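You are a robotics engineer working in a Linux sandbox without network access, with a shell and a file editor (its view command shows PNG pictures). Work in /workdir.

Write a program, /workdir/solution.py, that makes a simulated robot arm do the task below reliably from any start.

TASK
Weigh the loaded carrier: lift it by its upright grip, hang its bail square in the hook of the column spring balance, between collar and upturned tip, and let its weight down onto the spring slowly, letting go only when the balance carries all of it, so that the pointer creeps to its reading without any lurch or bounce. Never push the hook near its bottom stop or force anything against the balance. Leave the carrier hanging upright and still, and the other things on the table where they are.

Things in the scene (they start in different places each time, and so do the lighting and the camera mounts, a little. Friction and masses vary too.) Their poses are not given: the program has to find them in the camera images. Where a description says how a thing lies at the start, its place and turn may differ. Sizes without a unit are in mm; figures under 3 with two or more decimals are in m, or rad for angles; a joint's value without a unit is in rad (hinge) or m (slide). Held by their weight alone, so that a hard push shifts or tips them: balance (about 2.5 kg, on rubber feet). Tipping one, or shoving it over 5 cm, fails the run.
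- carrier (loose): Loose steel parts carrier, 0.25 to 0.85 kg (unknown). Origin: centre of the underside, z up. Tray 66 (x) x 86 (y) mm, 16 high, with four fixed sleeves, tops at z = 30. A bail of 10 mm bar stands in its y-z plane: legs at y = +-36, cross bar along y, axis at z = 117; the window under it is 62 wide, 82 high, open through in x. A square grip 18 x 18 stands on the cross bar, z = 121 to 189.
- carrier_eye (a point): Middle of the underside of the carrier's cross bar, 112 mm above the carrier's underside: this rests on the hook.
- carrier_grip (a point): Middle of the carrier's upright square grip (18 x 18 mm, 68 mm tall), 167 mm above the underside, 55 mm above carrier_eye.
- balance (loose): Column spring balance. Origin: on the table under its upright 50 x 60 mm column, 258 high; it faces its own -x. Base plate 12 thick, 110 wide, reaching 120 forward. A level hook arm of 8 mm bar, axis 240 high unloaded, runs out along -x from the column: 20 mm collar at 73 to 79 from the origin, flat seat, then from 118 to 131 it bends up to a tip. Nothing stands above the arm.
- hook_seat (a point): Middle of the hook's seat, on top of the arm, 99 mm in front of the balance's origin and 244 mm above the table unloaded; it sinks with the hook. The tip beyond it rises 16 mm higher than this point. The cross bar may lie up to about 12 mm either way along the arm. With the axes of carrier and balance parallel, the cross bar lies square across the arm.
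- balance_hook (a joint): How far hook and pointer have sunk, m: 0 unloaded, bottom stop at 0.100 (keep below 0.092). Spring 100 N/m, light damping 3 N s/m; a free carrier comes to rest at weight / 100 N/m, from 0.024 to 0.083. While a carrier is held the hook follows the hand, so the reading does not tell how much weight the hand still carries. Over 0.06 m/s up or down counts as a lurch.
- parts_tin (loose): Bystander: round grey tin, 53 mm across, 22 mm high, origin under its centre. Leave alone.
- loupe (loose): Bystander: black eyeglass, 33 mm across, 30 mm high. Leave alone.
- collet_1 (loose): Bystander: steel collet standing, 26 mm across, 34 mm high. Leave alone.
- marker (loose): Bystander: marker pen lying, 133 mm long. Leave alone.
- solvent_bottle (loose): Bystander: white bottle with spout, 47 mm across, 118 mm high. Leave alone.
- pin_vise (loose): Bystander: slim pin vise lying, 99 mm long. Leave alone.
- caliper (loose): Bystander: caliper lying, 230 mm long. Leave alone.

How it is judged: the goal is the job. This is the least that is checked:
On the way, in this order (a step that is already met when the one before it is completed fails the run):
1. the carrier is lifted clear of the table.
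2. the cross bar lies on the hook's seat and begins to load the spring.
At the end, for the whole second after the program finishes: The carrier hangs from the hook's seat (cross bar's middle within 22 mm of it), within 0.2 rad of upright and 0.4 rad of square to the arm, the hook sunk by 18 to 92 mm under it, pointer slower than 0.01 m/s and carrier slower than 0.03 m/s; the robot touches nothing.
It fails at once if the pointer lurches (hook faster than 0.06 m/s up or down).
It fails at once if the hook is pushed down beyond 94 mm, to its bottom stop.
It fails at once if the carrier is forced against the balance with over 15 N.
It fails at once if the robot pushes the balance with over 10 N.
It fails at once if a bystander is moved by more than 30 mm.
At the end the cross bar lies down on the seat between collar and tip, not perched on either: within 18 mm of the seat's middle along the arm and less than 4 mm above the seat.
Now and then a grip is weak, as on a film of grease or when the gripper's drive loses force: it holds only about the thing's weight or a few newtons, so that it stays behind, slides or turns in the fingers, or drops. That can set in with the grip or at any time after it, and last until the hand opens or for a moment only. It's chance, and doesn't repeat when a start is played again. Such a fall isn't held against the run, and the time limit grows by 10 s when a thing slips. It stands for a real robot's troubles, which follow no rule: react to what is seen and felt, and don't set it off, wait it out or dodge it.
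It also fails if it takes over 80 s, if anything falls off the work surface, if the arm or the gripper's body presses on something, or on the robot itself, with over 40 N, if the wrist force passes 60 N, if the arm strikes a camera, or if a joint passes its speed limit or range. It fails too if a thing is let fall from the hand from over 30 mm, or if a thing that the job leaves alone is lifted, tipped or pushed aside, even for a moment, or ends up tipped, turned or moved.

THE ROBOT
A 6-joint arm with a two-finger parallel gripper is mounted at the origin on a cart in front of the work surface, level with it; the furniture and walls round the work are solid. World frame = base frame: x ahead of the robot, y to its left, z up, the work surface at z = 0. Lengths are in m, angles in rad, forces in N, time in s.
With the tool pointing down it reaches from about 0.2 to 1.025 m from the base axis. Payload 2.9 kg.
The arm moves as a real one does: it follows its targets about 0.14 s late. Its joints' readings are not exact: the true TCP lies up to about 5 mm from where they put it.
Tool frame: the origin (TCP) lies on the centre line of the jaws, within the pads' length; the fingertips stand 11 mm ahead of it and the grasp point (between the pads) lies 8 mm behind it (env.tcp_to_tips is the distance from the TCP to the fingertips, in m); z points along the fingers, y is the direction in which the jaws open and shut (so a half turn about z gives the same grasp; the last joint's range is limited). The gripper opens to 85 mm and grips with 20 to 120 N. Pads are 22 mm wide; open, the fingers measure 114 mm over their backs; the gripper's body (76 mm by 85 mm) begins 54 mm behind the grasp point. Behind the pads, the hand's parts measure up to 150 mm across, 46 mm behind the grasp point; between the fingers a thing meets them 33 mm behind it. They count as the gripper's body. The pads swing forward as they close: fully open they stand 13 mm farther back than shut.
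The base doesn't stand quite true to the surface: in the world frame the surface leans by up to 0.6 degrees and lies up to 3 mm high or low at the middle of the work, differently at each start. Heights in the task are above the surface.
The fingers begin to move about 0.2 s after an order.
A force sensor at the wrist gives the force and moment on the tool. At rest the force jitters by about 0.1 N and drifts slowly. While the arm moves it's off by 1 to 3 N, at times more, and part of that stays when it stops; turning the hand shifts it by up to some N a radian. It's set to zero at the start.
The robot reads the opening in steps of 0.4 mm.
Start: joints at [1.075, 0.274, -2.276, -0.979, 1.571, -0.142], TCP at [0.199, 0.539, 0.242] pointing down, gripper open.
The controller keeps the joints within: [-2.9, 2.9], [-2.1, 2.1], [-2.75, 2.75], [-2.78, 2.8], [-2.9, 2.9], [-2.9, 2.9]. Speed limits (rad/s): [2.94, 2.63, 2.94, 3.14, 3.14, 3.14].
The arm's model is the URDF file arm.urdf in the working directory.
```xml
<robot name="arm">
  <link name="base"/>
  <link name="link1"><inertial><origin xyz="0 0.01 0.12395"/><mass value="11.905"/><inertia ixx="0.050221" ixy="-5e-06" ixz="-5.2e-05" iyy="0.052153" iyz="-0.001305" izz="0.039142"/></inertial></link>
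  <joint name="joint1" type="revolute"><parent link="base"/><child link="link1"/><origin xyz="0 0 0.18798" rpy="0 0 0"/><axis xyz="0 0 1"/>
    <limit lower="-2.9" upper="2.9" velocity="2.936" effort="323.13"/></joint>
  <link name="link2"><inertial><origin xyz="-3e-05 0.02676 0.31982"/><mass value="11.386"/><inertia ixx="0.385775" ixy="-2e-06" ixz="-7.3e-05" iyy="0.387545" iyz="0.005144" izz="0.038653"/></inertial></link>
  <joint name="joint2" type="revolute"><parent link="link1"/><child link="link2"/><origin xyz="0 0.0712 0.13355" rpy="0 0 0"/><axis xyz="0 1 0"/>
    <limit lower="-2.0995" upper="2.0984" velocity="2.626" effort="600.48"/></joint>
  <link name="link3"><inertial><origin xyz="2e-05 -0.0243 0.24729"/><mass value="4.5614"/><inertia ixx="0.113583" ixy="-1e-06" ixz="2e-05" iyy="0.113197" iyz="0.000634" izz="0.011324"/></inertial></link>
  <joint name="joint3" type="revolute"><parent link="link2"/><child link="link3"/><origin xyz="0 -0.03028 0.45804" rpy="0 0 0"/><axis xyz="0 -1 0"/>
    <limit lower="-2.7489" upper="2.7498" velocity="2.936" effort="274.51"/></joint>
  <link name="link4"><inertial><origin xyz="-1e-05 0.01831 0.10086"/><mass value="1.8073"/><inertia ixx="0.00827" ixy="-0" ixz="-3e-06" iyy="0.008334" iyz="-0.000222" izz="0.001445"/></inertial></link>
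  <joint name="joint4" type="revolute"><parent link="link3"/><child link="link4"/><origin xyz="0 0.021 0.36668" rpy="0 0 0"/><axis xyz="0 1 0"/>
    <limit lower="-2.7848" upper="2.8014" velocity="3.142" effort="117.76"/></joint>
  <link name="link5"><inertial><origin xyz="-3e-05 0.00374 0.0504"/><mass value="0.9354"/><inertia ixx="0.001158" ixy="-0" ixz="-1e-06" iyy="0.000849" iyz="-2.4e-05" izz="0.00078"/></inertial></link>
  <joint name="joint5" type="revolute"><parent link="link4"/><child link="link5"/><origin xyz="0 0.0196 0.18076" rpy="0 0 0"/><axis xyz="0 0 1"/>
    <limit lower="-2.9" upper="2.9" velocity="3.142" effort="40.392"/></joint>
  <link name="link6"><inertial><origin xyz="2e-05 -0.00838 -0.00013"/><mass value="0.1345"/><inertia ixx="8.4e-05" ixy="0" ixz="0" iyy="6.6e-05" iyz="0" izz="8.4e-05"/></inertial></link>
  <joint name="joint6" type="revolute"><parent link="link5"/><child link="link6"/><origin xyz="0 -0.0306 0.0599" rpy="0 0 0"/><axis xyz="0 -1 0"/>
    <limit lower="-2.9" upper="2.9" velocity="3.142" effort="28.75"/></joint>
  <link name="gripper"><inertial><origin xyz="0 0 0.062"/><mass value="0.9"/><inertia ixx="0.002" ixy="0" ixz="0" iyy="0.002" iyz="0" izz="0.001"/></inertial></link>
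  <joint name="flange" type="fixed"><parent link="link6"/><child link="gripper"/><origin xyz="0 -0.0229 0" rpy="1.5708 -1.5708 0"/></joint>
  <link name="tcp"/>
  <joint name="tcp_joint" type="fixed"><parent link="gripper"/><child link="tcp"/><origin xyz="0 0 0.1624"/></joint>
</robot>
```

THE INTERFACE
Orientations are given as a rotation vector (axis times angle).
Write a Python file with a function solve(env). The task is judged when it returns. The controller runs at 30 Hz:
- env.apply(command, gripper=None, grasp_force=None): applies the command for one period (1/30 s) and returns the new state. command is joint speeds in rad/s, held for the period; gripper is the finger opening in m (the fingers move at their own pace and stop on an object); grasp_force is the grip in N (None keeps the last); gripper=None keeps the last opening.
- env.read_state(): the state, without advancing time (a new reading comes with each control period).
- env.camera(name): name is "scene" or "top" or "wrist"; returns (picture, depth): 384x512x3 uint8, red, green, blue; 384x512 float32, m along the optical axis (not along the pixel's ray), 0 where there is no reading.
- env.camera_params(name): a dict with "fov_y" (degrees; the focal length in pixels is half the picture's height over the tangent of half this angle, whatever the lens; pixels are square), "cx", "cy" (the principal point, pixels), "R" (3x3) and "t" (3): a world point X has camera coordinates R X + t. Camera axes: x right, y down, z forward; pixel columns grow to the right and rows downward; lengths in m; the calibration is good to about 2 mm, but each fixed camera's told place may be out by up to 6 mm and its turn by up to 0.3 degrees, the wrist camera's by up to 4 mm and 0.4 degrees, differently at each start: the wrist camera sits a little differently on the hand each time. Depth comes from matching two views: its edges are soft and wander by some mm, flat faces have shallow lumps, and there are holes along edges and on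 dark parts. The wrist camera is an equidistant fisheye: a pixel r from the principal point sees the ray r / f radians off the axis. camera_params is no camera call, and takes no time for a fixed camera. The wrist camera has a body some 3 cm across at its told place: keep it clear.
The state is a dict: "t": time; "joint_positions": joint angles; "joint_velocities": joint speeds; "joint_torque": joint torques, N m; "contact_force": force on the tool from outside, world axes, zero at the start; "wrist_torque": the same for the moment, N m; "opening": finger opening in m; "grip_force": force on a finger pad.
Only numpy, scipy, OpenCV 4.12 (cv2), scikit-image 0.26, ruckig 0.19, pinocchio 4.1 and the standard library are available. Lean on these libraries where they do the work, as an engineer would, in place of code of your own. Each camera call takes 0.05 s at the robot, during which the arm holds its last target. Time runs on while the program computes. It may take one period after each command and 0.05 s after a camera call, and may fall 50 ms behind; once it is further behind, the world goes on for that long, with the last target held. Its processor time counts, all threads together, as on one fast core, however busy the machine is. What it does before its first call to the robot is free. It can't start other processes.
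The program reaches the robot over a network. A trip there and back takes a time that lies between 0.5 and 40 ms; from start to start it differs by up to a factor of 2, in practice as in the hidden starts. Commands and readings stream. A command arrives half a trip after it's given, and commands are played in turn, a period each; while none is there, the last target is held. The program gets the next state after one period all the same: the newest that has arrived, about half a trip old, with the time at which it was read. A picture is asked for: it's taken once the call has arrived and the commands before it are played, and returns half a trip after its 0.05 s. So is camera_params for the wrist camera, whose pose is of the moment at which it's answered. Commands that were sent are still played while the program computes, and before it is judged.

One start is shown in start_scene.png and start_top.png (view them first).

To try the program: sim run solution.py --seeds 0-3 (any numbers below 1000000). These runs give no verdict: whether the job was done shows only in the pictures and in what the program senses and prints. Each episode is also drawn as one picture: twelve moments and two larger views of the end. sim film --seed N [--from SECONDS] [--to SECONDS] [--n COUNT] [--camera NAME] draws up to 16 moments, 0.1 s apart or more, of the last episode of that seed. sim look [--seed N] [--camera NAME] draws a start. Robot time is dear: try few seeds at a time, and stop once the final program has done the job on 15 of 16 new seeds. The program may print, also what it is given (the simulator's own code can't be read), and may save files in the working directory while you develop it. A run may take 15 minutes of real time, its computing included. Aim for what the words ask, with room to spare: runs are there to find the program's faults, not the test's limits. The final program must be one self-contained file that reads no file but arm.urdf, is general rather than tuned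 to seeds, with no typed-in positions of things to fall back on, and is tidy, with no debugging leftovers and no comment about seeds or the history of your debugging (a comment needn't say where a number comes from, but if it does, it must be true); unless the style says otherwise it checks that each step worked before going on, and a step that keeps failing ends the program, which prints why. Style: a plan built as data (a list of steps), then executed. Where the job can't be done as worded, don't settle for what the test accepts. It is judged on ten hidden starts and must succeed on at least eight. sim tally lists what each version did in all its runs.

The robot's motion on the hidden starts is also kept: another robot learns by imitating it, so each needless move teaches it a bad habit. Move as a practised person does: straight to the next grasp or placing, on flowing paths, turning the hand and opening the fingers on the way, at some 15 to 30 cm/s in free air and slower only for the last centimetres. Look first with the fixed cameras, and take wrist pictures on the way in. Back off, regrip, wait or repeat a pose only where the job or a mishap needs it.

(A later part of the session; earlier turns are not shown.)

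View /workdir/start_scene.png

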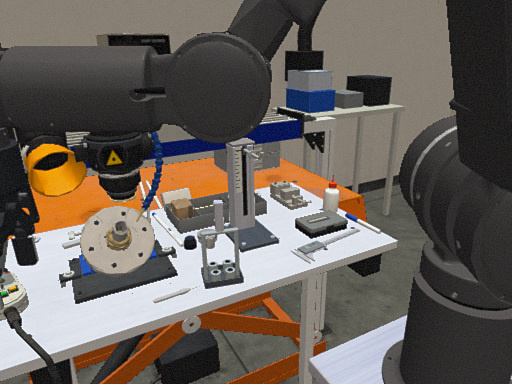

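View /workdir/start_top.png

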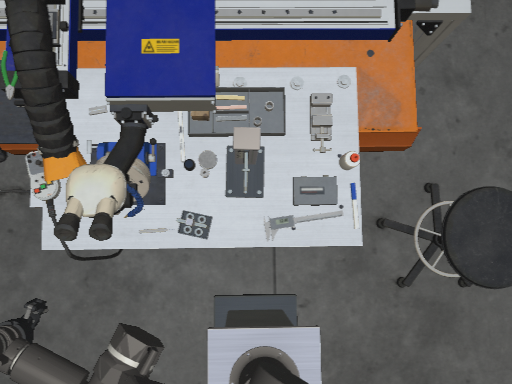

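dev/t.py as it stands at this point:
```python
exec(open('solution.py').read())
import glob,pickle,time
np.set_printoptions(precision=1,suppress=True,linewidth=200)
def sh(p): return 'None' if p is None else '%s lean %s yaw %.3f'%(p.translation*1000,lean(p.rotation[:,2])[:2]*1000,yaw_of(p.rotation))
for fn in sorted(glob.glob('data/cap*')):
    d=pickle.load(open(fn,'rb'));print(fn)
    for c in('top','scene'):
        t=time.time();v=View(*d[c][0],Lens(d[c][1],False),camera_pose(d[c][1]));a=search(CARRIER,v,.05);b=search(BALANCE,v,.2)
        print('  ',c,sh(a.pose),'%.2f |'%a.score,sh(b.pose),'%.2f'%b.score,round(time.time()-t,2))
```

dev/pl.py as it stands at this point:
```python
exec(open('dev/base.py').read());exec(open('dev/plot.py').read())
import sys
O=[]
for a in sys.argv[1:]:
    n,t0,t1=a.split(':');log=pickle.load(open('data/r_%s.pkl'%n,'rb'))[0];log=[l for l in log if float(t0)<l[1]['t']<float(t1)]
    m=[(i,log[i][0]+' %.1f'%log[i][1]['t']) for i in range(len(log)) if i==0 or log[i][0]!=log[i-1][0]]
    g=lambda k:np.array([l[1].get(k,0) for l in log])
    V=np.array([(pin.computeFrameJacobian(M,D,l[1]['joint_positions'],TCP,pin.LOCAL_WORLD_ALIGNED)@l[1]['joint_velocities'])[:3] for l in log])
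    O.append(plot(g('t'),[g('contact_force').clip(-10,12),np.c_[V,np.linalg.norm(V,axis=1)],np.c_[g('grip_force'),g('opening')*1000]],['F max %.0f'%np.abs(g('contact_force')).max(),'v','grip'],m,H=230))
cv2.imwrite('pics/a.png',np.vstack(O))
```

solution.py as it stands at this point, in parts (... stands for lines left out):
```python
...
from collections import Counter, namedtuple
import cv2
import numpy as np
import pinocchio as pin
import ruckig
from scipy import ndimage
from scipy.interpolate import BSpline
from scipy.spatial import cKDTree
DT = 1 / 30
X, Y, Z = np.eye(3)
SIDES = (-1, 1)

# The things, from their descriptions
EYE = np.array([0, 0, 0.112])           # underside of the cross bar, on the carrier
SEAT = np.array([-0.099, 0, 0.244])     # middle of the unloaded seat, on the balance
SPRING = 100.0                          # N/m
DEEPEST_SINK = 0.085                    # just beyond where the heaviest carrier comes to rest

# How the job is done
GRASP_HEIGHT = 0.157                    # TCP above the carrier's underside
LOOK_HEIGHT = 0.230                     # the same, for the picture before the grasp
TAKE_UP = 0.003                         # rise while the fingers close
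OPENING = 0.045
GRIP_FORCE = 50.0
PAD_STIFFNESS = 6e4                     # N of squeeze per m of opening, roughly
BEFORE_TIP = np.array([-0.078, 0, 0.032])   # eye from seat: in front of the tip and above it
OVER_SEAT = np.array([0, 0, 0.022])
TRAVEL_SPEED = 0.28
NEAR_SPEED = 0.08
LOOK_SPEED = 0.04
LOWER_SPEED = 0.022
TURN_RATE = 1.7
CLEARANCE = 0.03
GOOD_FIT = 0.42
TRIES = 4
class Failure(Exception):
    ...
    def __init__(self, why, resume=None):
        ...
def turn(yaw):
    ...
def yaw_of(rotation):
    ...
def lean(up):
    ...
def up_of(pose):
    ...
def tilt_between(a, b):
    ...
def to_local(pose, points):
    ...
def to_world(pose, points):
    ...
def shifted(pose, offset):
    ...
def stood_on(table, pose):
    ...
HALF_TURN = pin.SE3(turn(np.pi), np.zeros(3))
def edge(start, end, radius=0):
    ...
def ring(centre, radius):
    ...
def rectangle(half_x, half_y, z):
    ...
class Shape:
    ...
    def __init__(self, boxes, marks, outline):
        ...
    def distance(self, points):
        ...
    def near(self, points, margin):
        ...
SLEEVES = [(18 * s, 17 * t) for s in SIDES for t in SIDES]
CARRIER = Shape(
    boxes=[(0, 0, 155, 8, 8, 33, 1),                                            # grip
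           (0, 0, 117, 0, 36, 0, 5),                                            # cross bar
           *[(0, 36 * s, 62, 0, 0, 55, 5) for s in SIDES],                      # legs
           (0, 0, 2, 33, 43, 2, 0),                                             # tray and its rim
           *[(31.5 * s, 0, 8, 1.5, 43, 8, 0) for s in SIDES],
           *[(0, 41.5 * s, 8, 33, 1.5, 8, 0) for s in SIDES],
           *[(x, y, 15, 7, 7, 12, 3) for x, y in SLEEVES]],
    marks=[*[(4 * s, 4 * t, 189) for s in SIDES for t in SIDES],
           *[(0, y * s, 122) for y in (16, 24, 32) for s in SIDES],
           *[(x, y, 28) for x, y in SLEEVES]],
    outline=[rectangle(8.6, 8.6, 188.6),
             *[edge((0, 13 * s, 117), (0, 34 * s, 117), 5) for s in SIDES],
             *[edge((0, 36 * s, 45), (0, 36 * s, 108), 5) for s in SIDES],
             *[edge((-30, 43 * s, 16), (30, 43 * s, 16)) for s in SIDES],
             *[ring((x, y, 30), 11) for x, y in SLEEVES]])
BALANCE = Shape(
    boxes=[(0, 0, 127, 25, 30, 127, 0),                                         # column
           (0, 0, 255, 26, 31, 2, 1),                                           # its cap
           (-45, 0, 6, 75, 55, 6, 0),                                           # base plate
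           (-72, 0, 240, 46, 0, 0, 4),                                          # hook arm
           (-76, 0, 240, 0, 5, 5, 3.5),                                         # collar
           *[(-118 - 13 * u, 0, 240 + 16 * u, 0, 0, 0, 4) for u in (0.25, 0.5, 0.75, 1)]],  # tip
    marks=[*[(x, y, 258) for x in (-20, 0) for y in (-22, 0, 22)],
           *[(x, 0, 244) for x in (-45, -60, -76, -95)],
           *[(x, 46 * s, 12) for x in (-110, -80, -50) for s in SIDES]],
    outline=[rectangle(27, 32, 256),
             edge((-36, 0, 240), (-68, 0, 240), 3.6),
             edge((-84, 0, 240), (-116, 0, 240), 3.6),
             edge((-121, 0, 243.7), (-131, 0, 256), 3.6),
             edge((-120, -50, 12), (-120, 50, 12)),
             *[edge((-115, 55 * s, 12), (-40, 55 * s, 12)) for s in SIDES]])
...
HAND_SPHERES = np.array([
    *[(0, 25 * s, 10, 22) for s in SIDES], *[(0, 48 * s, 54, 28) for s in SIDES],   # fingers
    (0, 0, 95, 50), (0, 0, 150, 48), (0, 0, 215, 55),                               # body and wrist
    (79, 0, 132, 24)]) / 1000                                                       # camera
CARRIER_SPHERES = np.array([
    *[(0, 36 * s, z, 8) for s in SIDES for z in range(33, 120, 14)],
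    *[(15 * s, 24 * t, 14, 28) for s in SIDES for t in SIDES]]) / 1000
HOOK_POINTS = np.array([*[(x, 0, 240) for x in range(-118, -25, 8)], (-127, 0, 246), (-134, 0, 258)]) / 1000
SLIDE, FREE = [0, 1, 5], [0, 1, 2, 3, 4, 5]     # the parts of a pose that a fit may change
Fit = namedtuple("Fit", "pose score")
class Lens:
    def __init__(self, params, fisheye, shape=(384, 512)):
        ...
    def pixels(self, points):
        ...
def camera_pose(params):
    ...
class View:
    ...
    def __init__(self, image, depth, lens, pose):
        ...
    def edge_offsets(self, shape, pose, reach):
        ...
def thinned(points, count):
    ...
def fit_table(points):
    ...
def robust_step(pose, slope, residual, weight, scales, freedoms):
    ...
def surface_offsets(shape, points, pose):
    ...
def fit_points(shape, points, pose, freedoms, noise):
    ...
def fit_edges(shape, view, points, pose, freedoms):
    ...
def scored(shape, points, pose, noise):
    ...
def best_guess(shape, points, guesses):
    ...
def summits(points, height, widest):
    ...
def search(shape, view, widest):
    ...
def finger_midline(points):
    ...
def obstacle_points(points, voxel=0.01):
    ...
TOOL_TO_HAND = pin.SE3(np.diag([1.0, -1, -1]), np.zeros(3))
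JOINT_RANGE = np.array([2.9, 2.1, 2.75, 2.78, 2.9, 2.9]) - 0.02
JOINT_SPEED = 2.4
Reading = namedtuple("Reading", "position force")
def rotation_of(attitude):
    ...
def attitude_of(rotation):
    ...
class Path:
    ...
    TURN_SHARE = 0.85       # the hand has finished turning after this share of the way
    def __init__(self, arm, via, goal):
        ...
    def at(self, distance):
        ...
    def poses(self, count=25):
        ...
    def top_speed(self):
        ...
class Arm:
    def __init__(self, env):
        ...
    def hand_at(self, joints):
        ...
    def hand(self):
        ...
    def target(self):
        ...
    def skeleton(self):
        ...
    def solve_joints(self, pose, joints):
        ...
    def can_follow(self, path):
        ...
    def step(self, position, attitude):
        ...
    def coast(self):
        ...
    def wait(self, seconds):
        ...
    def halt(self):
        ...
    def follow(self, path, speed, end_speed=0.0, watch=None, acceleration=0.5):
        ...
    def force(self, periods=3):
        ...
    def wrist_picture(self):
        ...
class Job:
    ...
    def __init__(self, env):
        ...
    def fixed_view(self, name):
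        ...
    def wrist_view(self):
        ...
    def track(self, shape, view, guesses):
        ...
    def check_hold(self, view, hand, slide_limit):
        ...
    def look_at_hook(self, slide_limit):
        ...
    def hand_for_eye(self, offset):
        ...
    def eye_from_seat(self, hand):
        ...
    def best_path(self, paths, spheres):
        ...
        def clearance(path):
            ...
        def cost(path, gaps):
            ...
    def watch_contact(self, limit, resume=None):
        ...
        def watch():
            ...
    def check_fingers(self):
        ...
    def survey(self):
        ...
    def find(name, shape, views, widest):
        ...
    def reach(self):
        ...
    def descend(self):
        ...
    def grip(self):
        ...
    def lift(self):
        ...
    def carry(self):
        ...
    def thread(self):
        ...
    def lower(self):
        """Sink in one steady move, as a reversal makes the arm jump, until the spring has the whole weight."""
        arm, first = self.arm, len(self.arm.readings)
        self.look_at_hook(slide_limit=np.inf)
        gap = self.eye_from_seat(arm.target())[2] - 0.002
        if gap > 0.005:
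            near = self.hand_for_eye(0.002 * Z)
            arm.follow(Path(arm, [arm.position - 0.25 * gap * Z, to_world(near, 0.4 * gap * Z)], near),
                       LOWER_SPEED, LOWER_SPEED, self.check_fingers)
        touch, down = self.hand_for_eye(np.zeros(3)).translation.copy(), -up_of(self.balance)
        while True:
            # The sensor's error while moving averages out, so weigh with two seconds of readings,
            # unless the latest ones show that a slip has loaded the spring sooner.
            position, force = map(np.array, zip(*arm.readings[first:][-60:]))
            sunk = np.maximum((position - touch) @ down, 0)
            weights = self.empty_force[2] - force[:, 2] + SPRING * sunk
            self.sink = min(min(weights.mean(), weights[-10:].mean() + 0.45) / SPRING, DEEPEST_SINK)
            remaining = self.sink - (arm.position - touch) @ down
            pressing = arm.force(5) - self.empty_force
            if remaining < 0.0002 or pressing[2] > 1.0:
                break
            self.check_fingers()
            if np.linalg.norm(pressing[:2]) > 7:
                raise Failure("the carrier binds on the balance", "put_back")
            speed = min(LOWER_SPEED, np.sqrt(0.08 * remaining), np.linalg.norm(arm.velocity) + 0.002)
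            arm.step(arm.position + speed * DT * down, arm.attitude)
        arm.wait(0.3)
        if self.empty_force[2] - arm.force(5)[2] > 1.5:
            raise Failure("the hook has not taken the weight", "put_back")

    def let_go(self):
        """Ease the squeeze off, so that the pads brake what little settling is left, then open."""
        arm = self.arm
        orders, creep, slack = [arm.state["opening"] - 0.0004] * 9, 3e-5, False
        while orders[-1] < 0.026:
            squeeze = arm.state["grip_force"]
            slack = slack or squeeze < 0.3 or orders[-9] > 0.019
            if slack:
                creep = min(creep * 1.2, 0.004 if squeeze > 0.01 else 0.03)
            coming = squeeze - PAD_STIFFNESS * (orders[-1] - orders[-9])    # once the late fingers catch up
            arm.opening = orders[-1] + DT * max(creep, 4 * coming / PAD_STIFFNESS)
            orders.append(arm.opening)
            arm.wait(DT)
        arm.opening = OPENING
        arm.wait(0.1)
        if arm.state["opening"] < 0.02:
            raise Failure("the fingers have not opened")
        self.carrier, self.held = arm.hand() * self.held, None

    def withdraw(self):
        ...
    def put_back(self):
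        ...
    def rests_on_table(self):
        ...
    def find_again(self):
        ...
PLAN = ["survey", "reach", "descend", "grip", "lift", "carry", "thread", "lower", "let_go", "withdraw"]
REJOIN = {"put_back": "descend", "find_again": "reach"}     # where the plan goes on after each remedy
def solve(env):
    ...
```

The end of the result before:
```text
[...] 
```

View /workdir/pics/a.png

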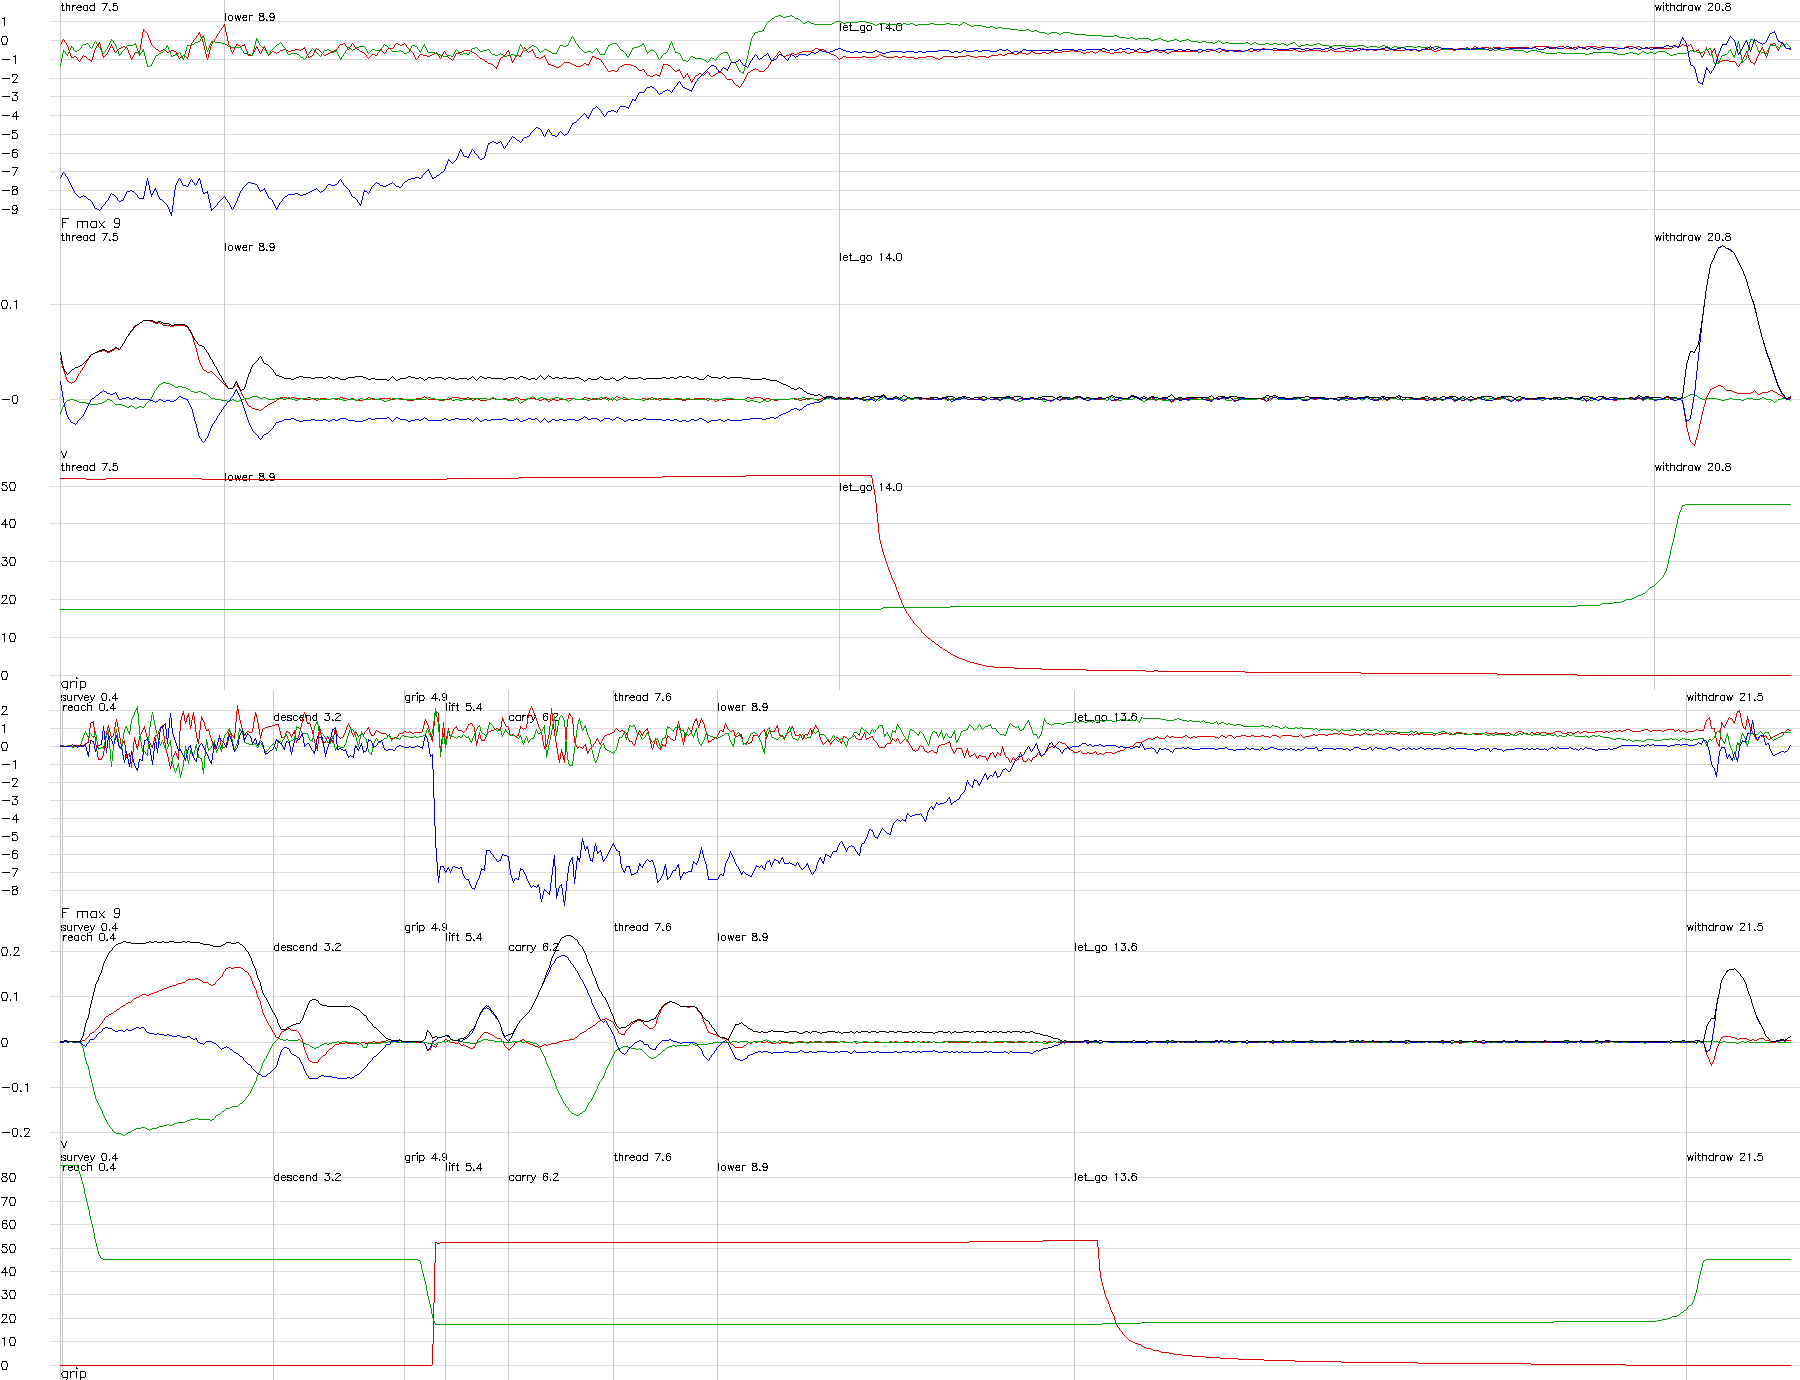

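```bash
cd /workdir; cat > dev/t.py <<'E'
exec(open('solution.py').read())
import pickle,sys,glob
np.set_printoptions(precision=1,suppress=True,linewidth=200)
log,pics,ev,mount=pickle.load(open('data/r_1809.pkl','rb'));print(ev['R'])
d=pickle.load(open(glob.glob('data/cap_0*')[0],'rb'));lens=Lens(d['wrist'][1],True);mount=pin.SE3(mount)
O=[]
for tag,n,(im,dep),_,st in pics:
    if tag not in('lift','thread','lower'):continue
    v=View(im,dep,lens,mount);g=pin.SE3(np.eye(3),-.157*Z);P=v.points[CARRIER.near(to_local(g,v.points),.06)]
    p=fit_points(CARRIER,P,g,FREE,1.5);print(tag,shifted(p,EYE).translation*1000,attitude_of(p.rotation)*1000)
    for i in range(3):
        p=fit_edges(CARRIER,v,P,p,FREE);o=v.edge_offsets(CARRIER,p,2)[0];print('   ',shifted(p,EYE).translation*1000,attitude_of(p.rotation)*1000,len(o),(abs(o)<.6).sum())
    A=cv2.resize(im[...,::-1],None,fx=4,fy=4,interpolation=cv2.INTER_CUBIC)
    for m in lens.pixels(to_local(mount,to_world(p,CARRIER.edge_point))): cv2.circle(A,(int((m[0]+.5)*4),int((m[1]+.5)*4)),1,(0,0,255),-1)
    O.append(A[520:1300,740:1380])
cv2.imwrite('pics/a.png',np.hstack(O))
E
python3 dev/t.py
```

View /workdir/pics/a.png

```text
[[  0.8  -0.2 -79.5  -0.8   3.6 -12.5]
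 [  0.8  -0.2 -79.5  -0.1   3.9  -7.1]
 [  0.7  -0.1 -79.6   1.1   1.5  -7.4]
 [  0.5  -0.5 -79.4  -9.3  14.8 -12.8]
 [  0.2  -0.8 -79.  -12.   23.5 -13.9]
 [  0.2  -0.8 -79.2 -11.4  21.8 -10.7]
 [  0.4  -0.6 -79.4 -10.2  17.1 -12.5]
 [  0.2  -0.8 -79.3 -12.1  22.2  -9.9]
 [  0.1  -0.9 -79.1 -12.4  24.7 -10.2]
 [  0.3  -0.7 -79.2 -11.   18.9 -11.1]
 [  0.2  -0.8 -79.2 -11.5  22.4 -10.8]
 [  0.2  -0.8 -79.1 -11.5  21.4 -10.7]]
lift [ -0.2   0.1 -42.3] [ 2.1 10.   1. ]
    [ -0.3   0.  -43. ] [-1.6 13.2  2.3] 201 147
    [ -0.3   0.  -43. ] [-1.6 13.2  2.4] 202 147
    [ -0.3   0.  -43. ] [-1.5 13.2  2.1] 201 147
thread [  0.3  -0.7 -43.2] [3.9 2.  0.9]
    [  0.2  -0.  -44.4] [-1.6  4.2  0.1] 193 149
    [  0.2  -0.  -44.3] [-1.6  4.3  0.5] 194 146
    [  0.2  -0.  -44.3] [-1.5  4.2  0.1] 193 149
lower [  0.3  -0.5 -43.4] [ 2.4 -0.4  1.7]
    [  0.2  -0.  -44.2] [-1.7  3.3  3.5] 191 153
    [  0.2  -0.  -44.2] [-1.7  2.8  3.5] 192 154
    [  0.2  -0.  -44.2] [-1.7  2.7  3.5] 193 154
```

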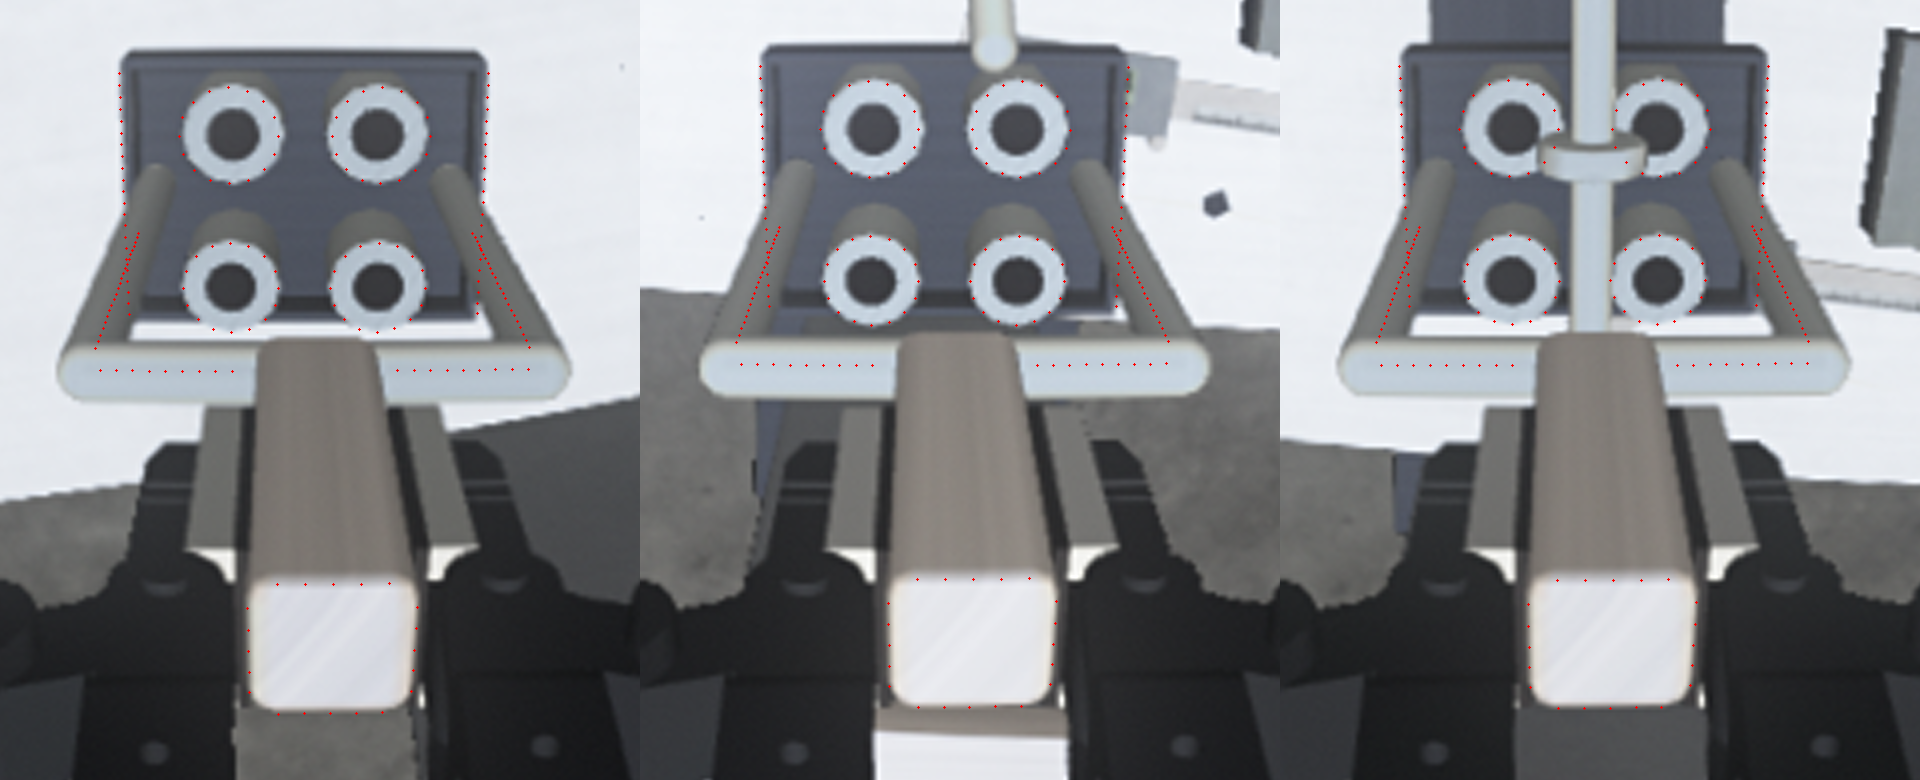

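```bash
cd /workdir; python3 - <<'E'
exec(open('dev/ed.py').read())
edit('''        orders, creep, slack = [arm.state["opening"] - 0.0004] * 9, 3e-5, False''','''        orders, creep, slack = [arm.state["opening"] - 0.0004] * 9, 1.5e-5, False''',
'''            if slack:
                creep = min(creep * 1.2, 0.004 if squeeze > 0.01 else 0.03)
''','''            creep = min(creep * (1.2 if slack else 1.025), 0.004 if squeeze > 0.01 else 0.03)
''',
"force[:, 2] + SPRING * sunk\n","force[:, 2] + SPRING * sunk + DAMPING * LOWER_SPEED\n",
"SPRING = 100.0                          # N/m\n","SPRING = 100.0                          # N/m\nDAMPING = 3.0                           # N s/m\n")
E
cat > dev/patch_drop.py <<'E'
for k in range(99):
    try: os.mkdir('data/lock%d'%k);break
    except FileExistsError: pass
CASE=CASES[k%len(CASES)];print('CASE',CASE)
_ap=None
def _install():
    ap=Spy.apply;st=dict(n=0)
    def apply(s,c,**kw):
        if s.tag==CASE[0] or st['n']: st['n']+=1
        if CASE[1]<=st['n']<CASE[1]+CASE[2]: kw['gripper']=CASE[3]
        return ap(s,c,**kw)
    Spy.apply=apply
_Job=Job.__init__
def _init(j,env): _install();_Job(j,env)
Job.__init__=_init
E
(echo "CASES=[('carry',8,10,.0187),('carry',18,10,.0187),('carry',28,10,.0187),('carry',40,10,.0187)]"; cat dev/patch_drop.py) > dev/patch.py
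sim run dev/wrap.py --seeds 20-23 > out.txt; cat out.txt; rm -r dev/patch.py data/lock*
```

```text
seed 20: ran (27.55 s, 0.48 s of it while the program computed)
  peaks (forces smoothed over 0.04 s; joint_speed as a share of its limit): {'wrist_N': 6.67, 'joint_speed': 0.48}
  printed:
    CASE ('carry', 18, 10, 0.0187)
    Step 'carry': the carrier has dropped out of the fingers; going on with 'find_again'.
    The carrier hangs on the balance, which reads 5.9 N.
    0.00 survey
    0.45 reach
    2.85 descend
          CAR 1.00 d [-2.9  3.1 -3.7] lean [-6.8  5.2] yaw 0.018 | [457.9 140.9 112.8] lean [7.3 2.4] yaw -1.228
    4.65 grip
    5.18 lift
          CAR 1.00 d [1.  1.4 0.8] lean [ 5.8 10.9] yaw 0.003 | [457.  141.2 130.7] lean [-4.4  0.1] yaw 1.916
    5.97 carry
    7.28 find_again
    8.00 reach
    9.19 descend
          CAR 0.99 d [1.  1.4 1.4] lean [-0.3  2.9] yaw -0.012 | [425.2 131.  112.6] lean [ 8.2 -1.2] yaw -1.795
    10.93 grip
    11.46 lift
          CAR 1.00 d [1.  1.  1.9] lean [1. 3.] yaw -0.001 | [425.6 132.1 131.9] lean [ 6.1 -4.1] yaw 1.346
    12.26 carry
    13.96 thread
          CAR 1.00 d [ 0.1 -0.1 -0.4] lean [-0.5  4. ] yaw 0.002 | [435.2  -4.1 280. ] lean [-8.9 -6.7] yaw 0.012
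          BAL 0.62 d [-2.3  6.5  0.9] lean [ 2.  -3.9] yaw -0.007 | [516.1  -2.5 244.9] lean [ 2.1 -3.9] yaw 0.008
    15.43 lower
          CAR 0.77 d [-0.1  0.  -0.2] lean [0.8 2.9] yaw -0.002 | [517.2  -2.9 270.8] lean [-0.   2.3] yaw 0.006
          BAL 0.88 d [ 1.5 -0.6 -0.5] lean [  2.6 -43.2] yaw 0.004 | [517.7  -3.1 243.5] lean [  2.9 -43.2] yaw 0.011
    19.73 let_go
    23.89 withdraw
          CAR 0.75 d [-0.2  0.2  0.4] lean [3.8 5.6] yaw 0.004 | [517.9  -3.  184.3] lean [3.5 4.5] yaw 0.015
    end 25.3
    HANG mean [  0.3   0.1 -59.2   3.1   4.    3.7] amp [0.  0.  0.1 0.4 0.4 1.7]
    sink 60.2 residual N -0.03
    saved 2016
seed 21: ran (10.03 s, 0.19 s of it while the program computed)
  peaks (forces smoothed over 0.04 s; joint_speed as a share of its limit): {'wrist_N': 6.69, 'joint_speed': 0.26}
  printed:
    CASE ('carry', 40, 10, 0.0187)
    Step 'thread': the carrier has dropped out of the fingers; going on with 'find_again'.
    Stopped at step 'find_again': the carrier is not seen standing on the table.
    0.00 survey
    0.35 reach
    2.78 descend
          CAR 0.99 d [-5.9 -8.2 -4. ] lean [-10.2   9.6] yaw -0.013 | [475.4 170.2 112.8] lean [-1.5  2.8] yaw -0.048
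    4.61 grip
    5.11 lift
          CAR 1.00 d [-0.4 -0.3  0.5] lean [-1.7  1.2] yaw 0.002 | [475.9 169.9 132.2] lean [-2.1 -1.4] yaw -0.047
    5.91 carry
    7.31 thread
          CAR 1.00 d [ 0.2 -0.1 -0. ] lean [-0.9  1.8] yaw -0.002 | [452.6  36.6 277.7] lean [-2.3 -5.1] yaw -0.201
          BAL 0.62 d [ -6.4 -10.5   1. ] lean [ 2.2 -3.8] yaw 0.003 | [525.9   7.3 245. ] lean [ 1.4 -4.2] yaw -0.192
    7.93 find_again
    end 8.7
    saved 2020
seed 22: ran (25.26 s, 0.57 s of it while the program computed)
  peaks (forces smoothed over 0.04 s; joint_speed as a share of its limit): {'wrist_N': 4.12, 'joint_speed': 0.28}
  printed:
    CASE ('carry', 8, 10, 0.0187)
    Step 'carry': the carrier has dropped out of the fingers; going on with 'find_again'.
    The carrier hangs on the balance, which reads 3.6 N.
    0.00 survey
    0.41 reach
    2.81 descend
          CAR 0.99 d [-1.3  2.5 -4.2] lean [-1.4  4.7] yaw 0.015 | [435.  120.5 113. ] lean [-0.1  2.9] yaw -0.004
    4.61 grip
    5.14 lift
          CAR 1.00 d [-0.1  0.   1.4] lean [-0.3 -2.6] yaw -0.000 | [436.2 120.6 131.7] lean [-0. -4.] yaw -0.005
    5.94 carry
    6.97 find_again
    7.78 reach
    8.91 descend
          CAR 1.00 d [-0.1 -0.4  1.4] lean [0.1 1.5] yaw 0.001 | [429.6 131.  113. ] lean [0.8 0.6] yaw 3.105
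    10.65 grip
    11.18 lift
          CAR 1.00 d [-0.1  0.1  1.3] lean [-0.5 -2.8] yaw 0.000 | [430.7 131.1 131.6] lean [ 0.7 -6.4] yaw -0.036
    11.98 carry
    13.38 thread
          CAR 1.00 d [0.1 0.  0.5] lean [ 0.5 -2.6] yaw -0.002 | [440.4  -4.6 279.9] lean [  0.9 -13.6] yaw 0.057
          BAL 0.62 d [-1.9  2.7  1. ] lean [ 0.8 -1.5] yaw 0.008 | [522.3  -4.  245. ] lean [ 0.9 -1.5] yaw 0.066
    14.85 lower
          CAR 0.74 d [ 0.1 -0.  -0.8] lean [-0.5  5.6] yaw 0.001 | [523.3  -4.3 270.9] lean [-1.2  5.2] yaw 0.067
          BAL 0.88 d [ 0.6 -0.7  1.2] lean [-0.3  1.2] yaw 0.004 | [522.9  -4.6 245.2] lean [-0.4  1.2] yaw 0.070
    18.05 let_go
    21.45 withdraw
          CAR 0.73 d [ 0.2 -0.1  0.8] lean [1.8 4.1] yaw 0.007 | [523.6  -4.6 209.4] lean [1.8 2.9] yaw 0.077
    end 22.8
    HANG mean [  0.5  -0.1 -35.9   3.    0.8   4. ] amp [0.1 0.1 0.1 1.6 1.4 2.2]
    sink 37.3 residual N -0.09
    saved 2021
seed 23: ran (9.65 s, 0.17 s of it while the program computed)
  peaks (forces smoothed over 0.04 s; joint_speed as a share of its limit): {'wrist_N': 6.85, 'joint_speed': 0.26}
  printed:
    CASE ('carry', 28, 10, 0.0187)
    Step 'thread': the carrier has dropped out of the fingers; going on with 'find_again'.
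    Stopped at step 'find_again': the carrier is not seen standing on the table.
    0.00 survey
    0.33 reach
    2.80 descend
          CAR 0.99 d [-4.9  1.5  3.1] lean [-3.2  9.3] yaw 0.001 | [478.7 193.7 112.9] lean [1.6 2.4] yaw -0.022
    4.53 grip
    5.07 lift
          CAR 1.00 d [-0.1 -0.4  0.9] lean [-2.6 -1.8] yaw 0.001 | [479.4 193.3 132.4] lean [ 0.1 -4.3] yaw -0.021
    5.88 carry
    7.28 thread
          CAR 0.02 d [ 6.2 -1.9 11. ] lean [-37.6   5. ] yaw 0.691 | [456.4  54.2 288.3] lean [-36.7   3.5] yaw 0.521
    7.51 find_again
    end 8.3
    saved 2019
seed 20 drawn, picture: /workdir/pics/film_31_20.png
seed 21 drawn, picture: /workdir/pics/film_31_21.png
seed 22 drawn, picture: /workdir/pics/film_31_22.png
seed 23 drawn, picture: /workdir/pics/film_31_23.png
4 run
```

View /workdir/pics/film_31_21.png

View /workdir/pics/film_31_23.png

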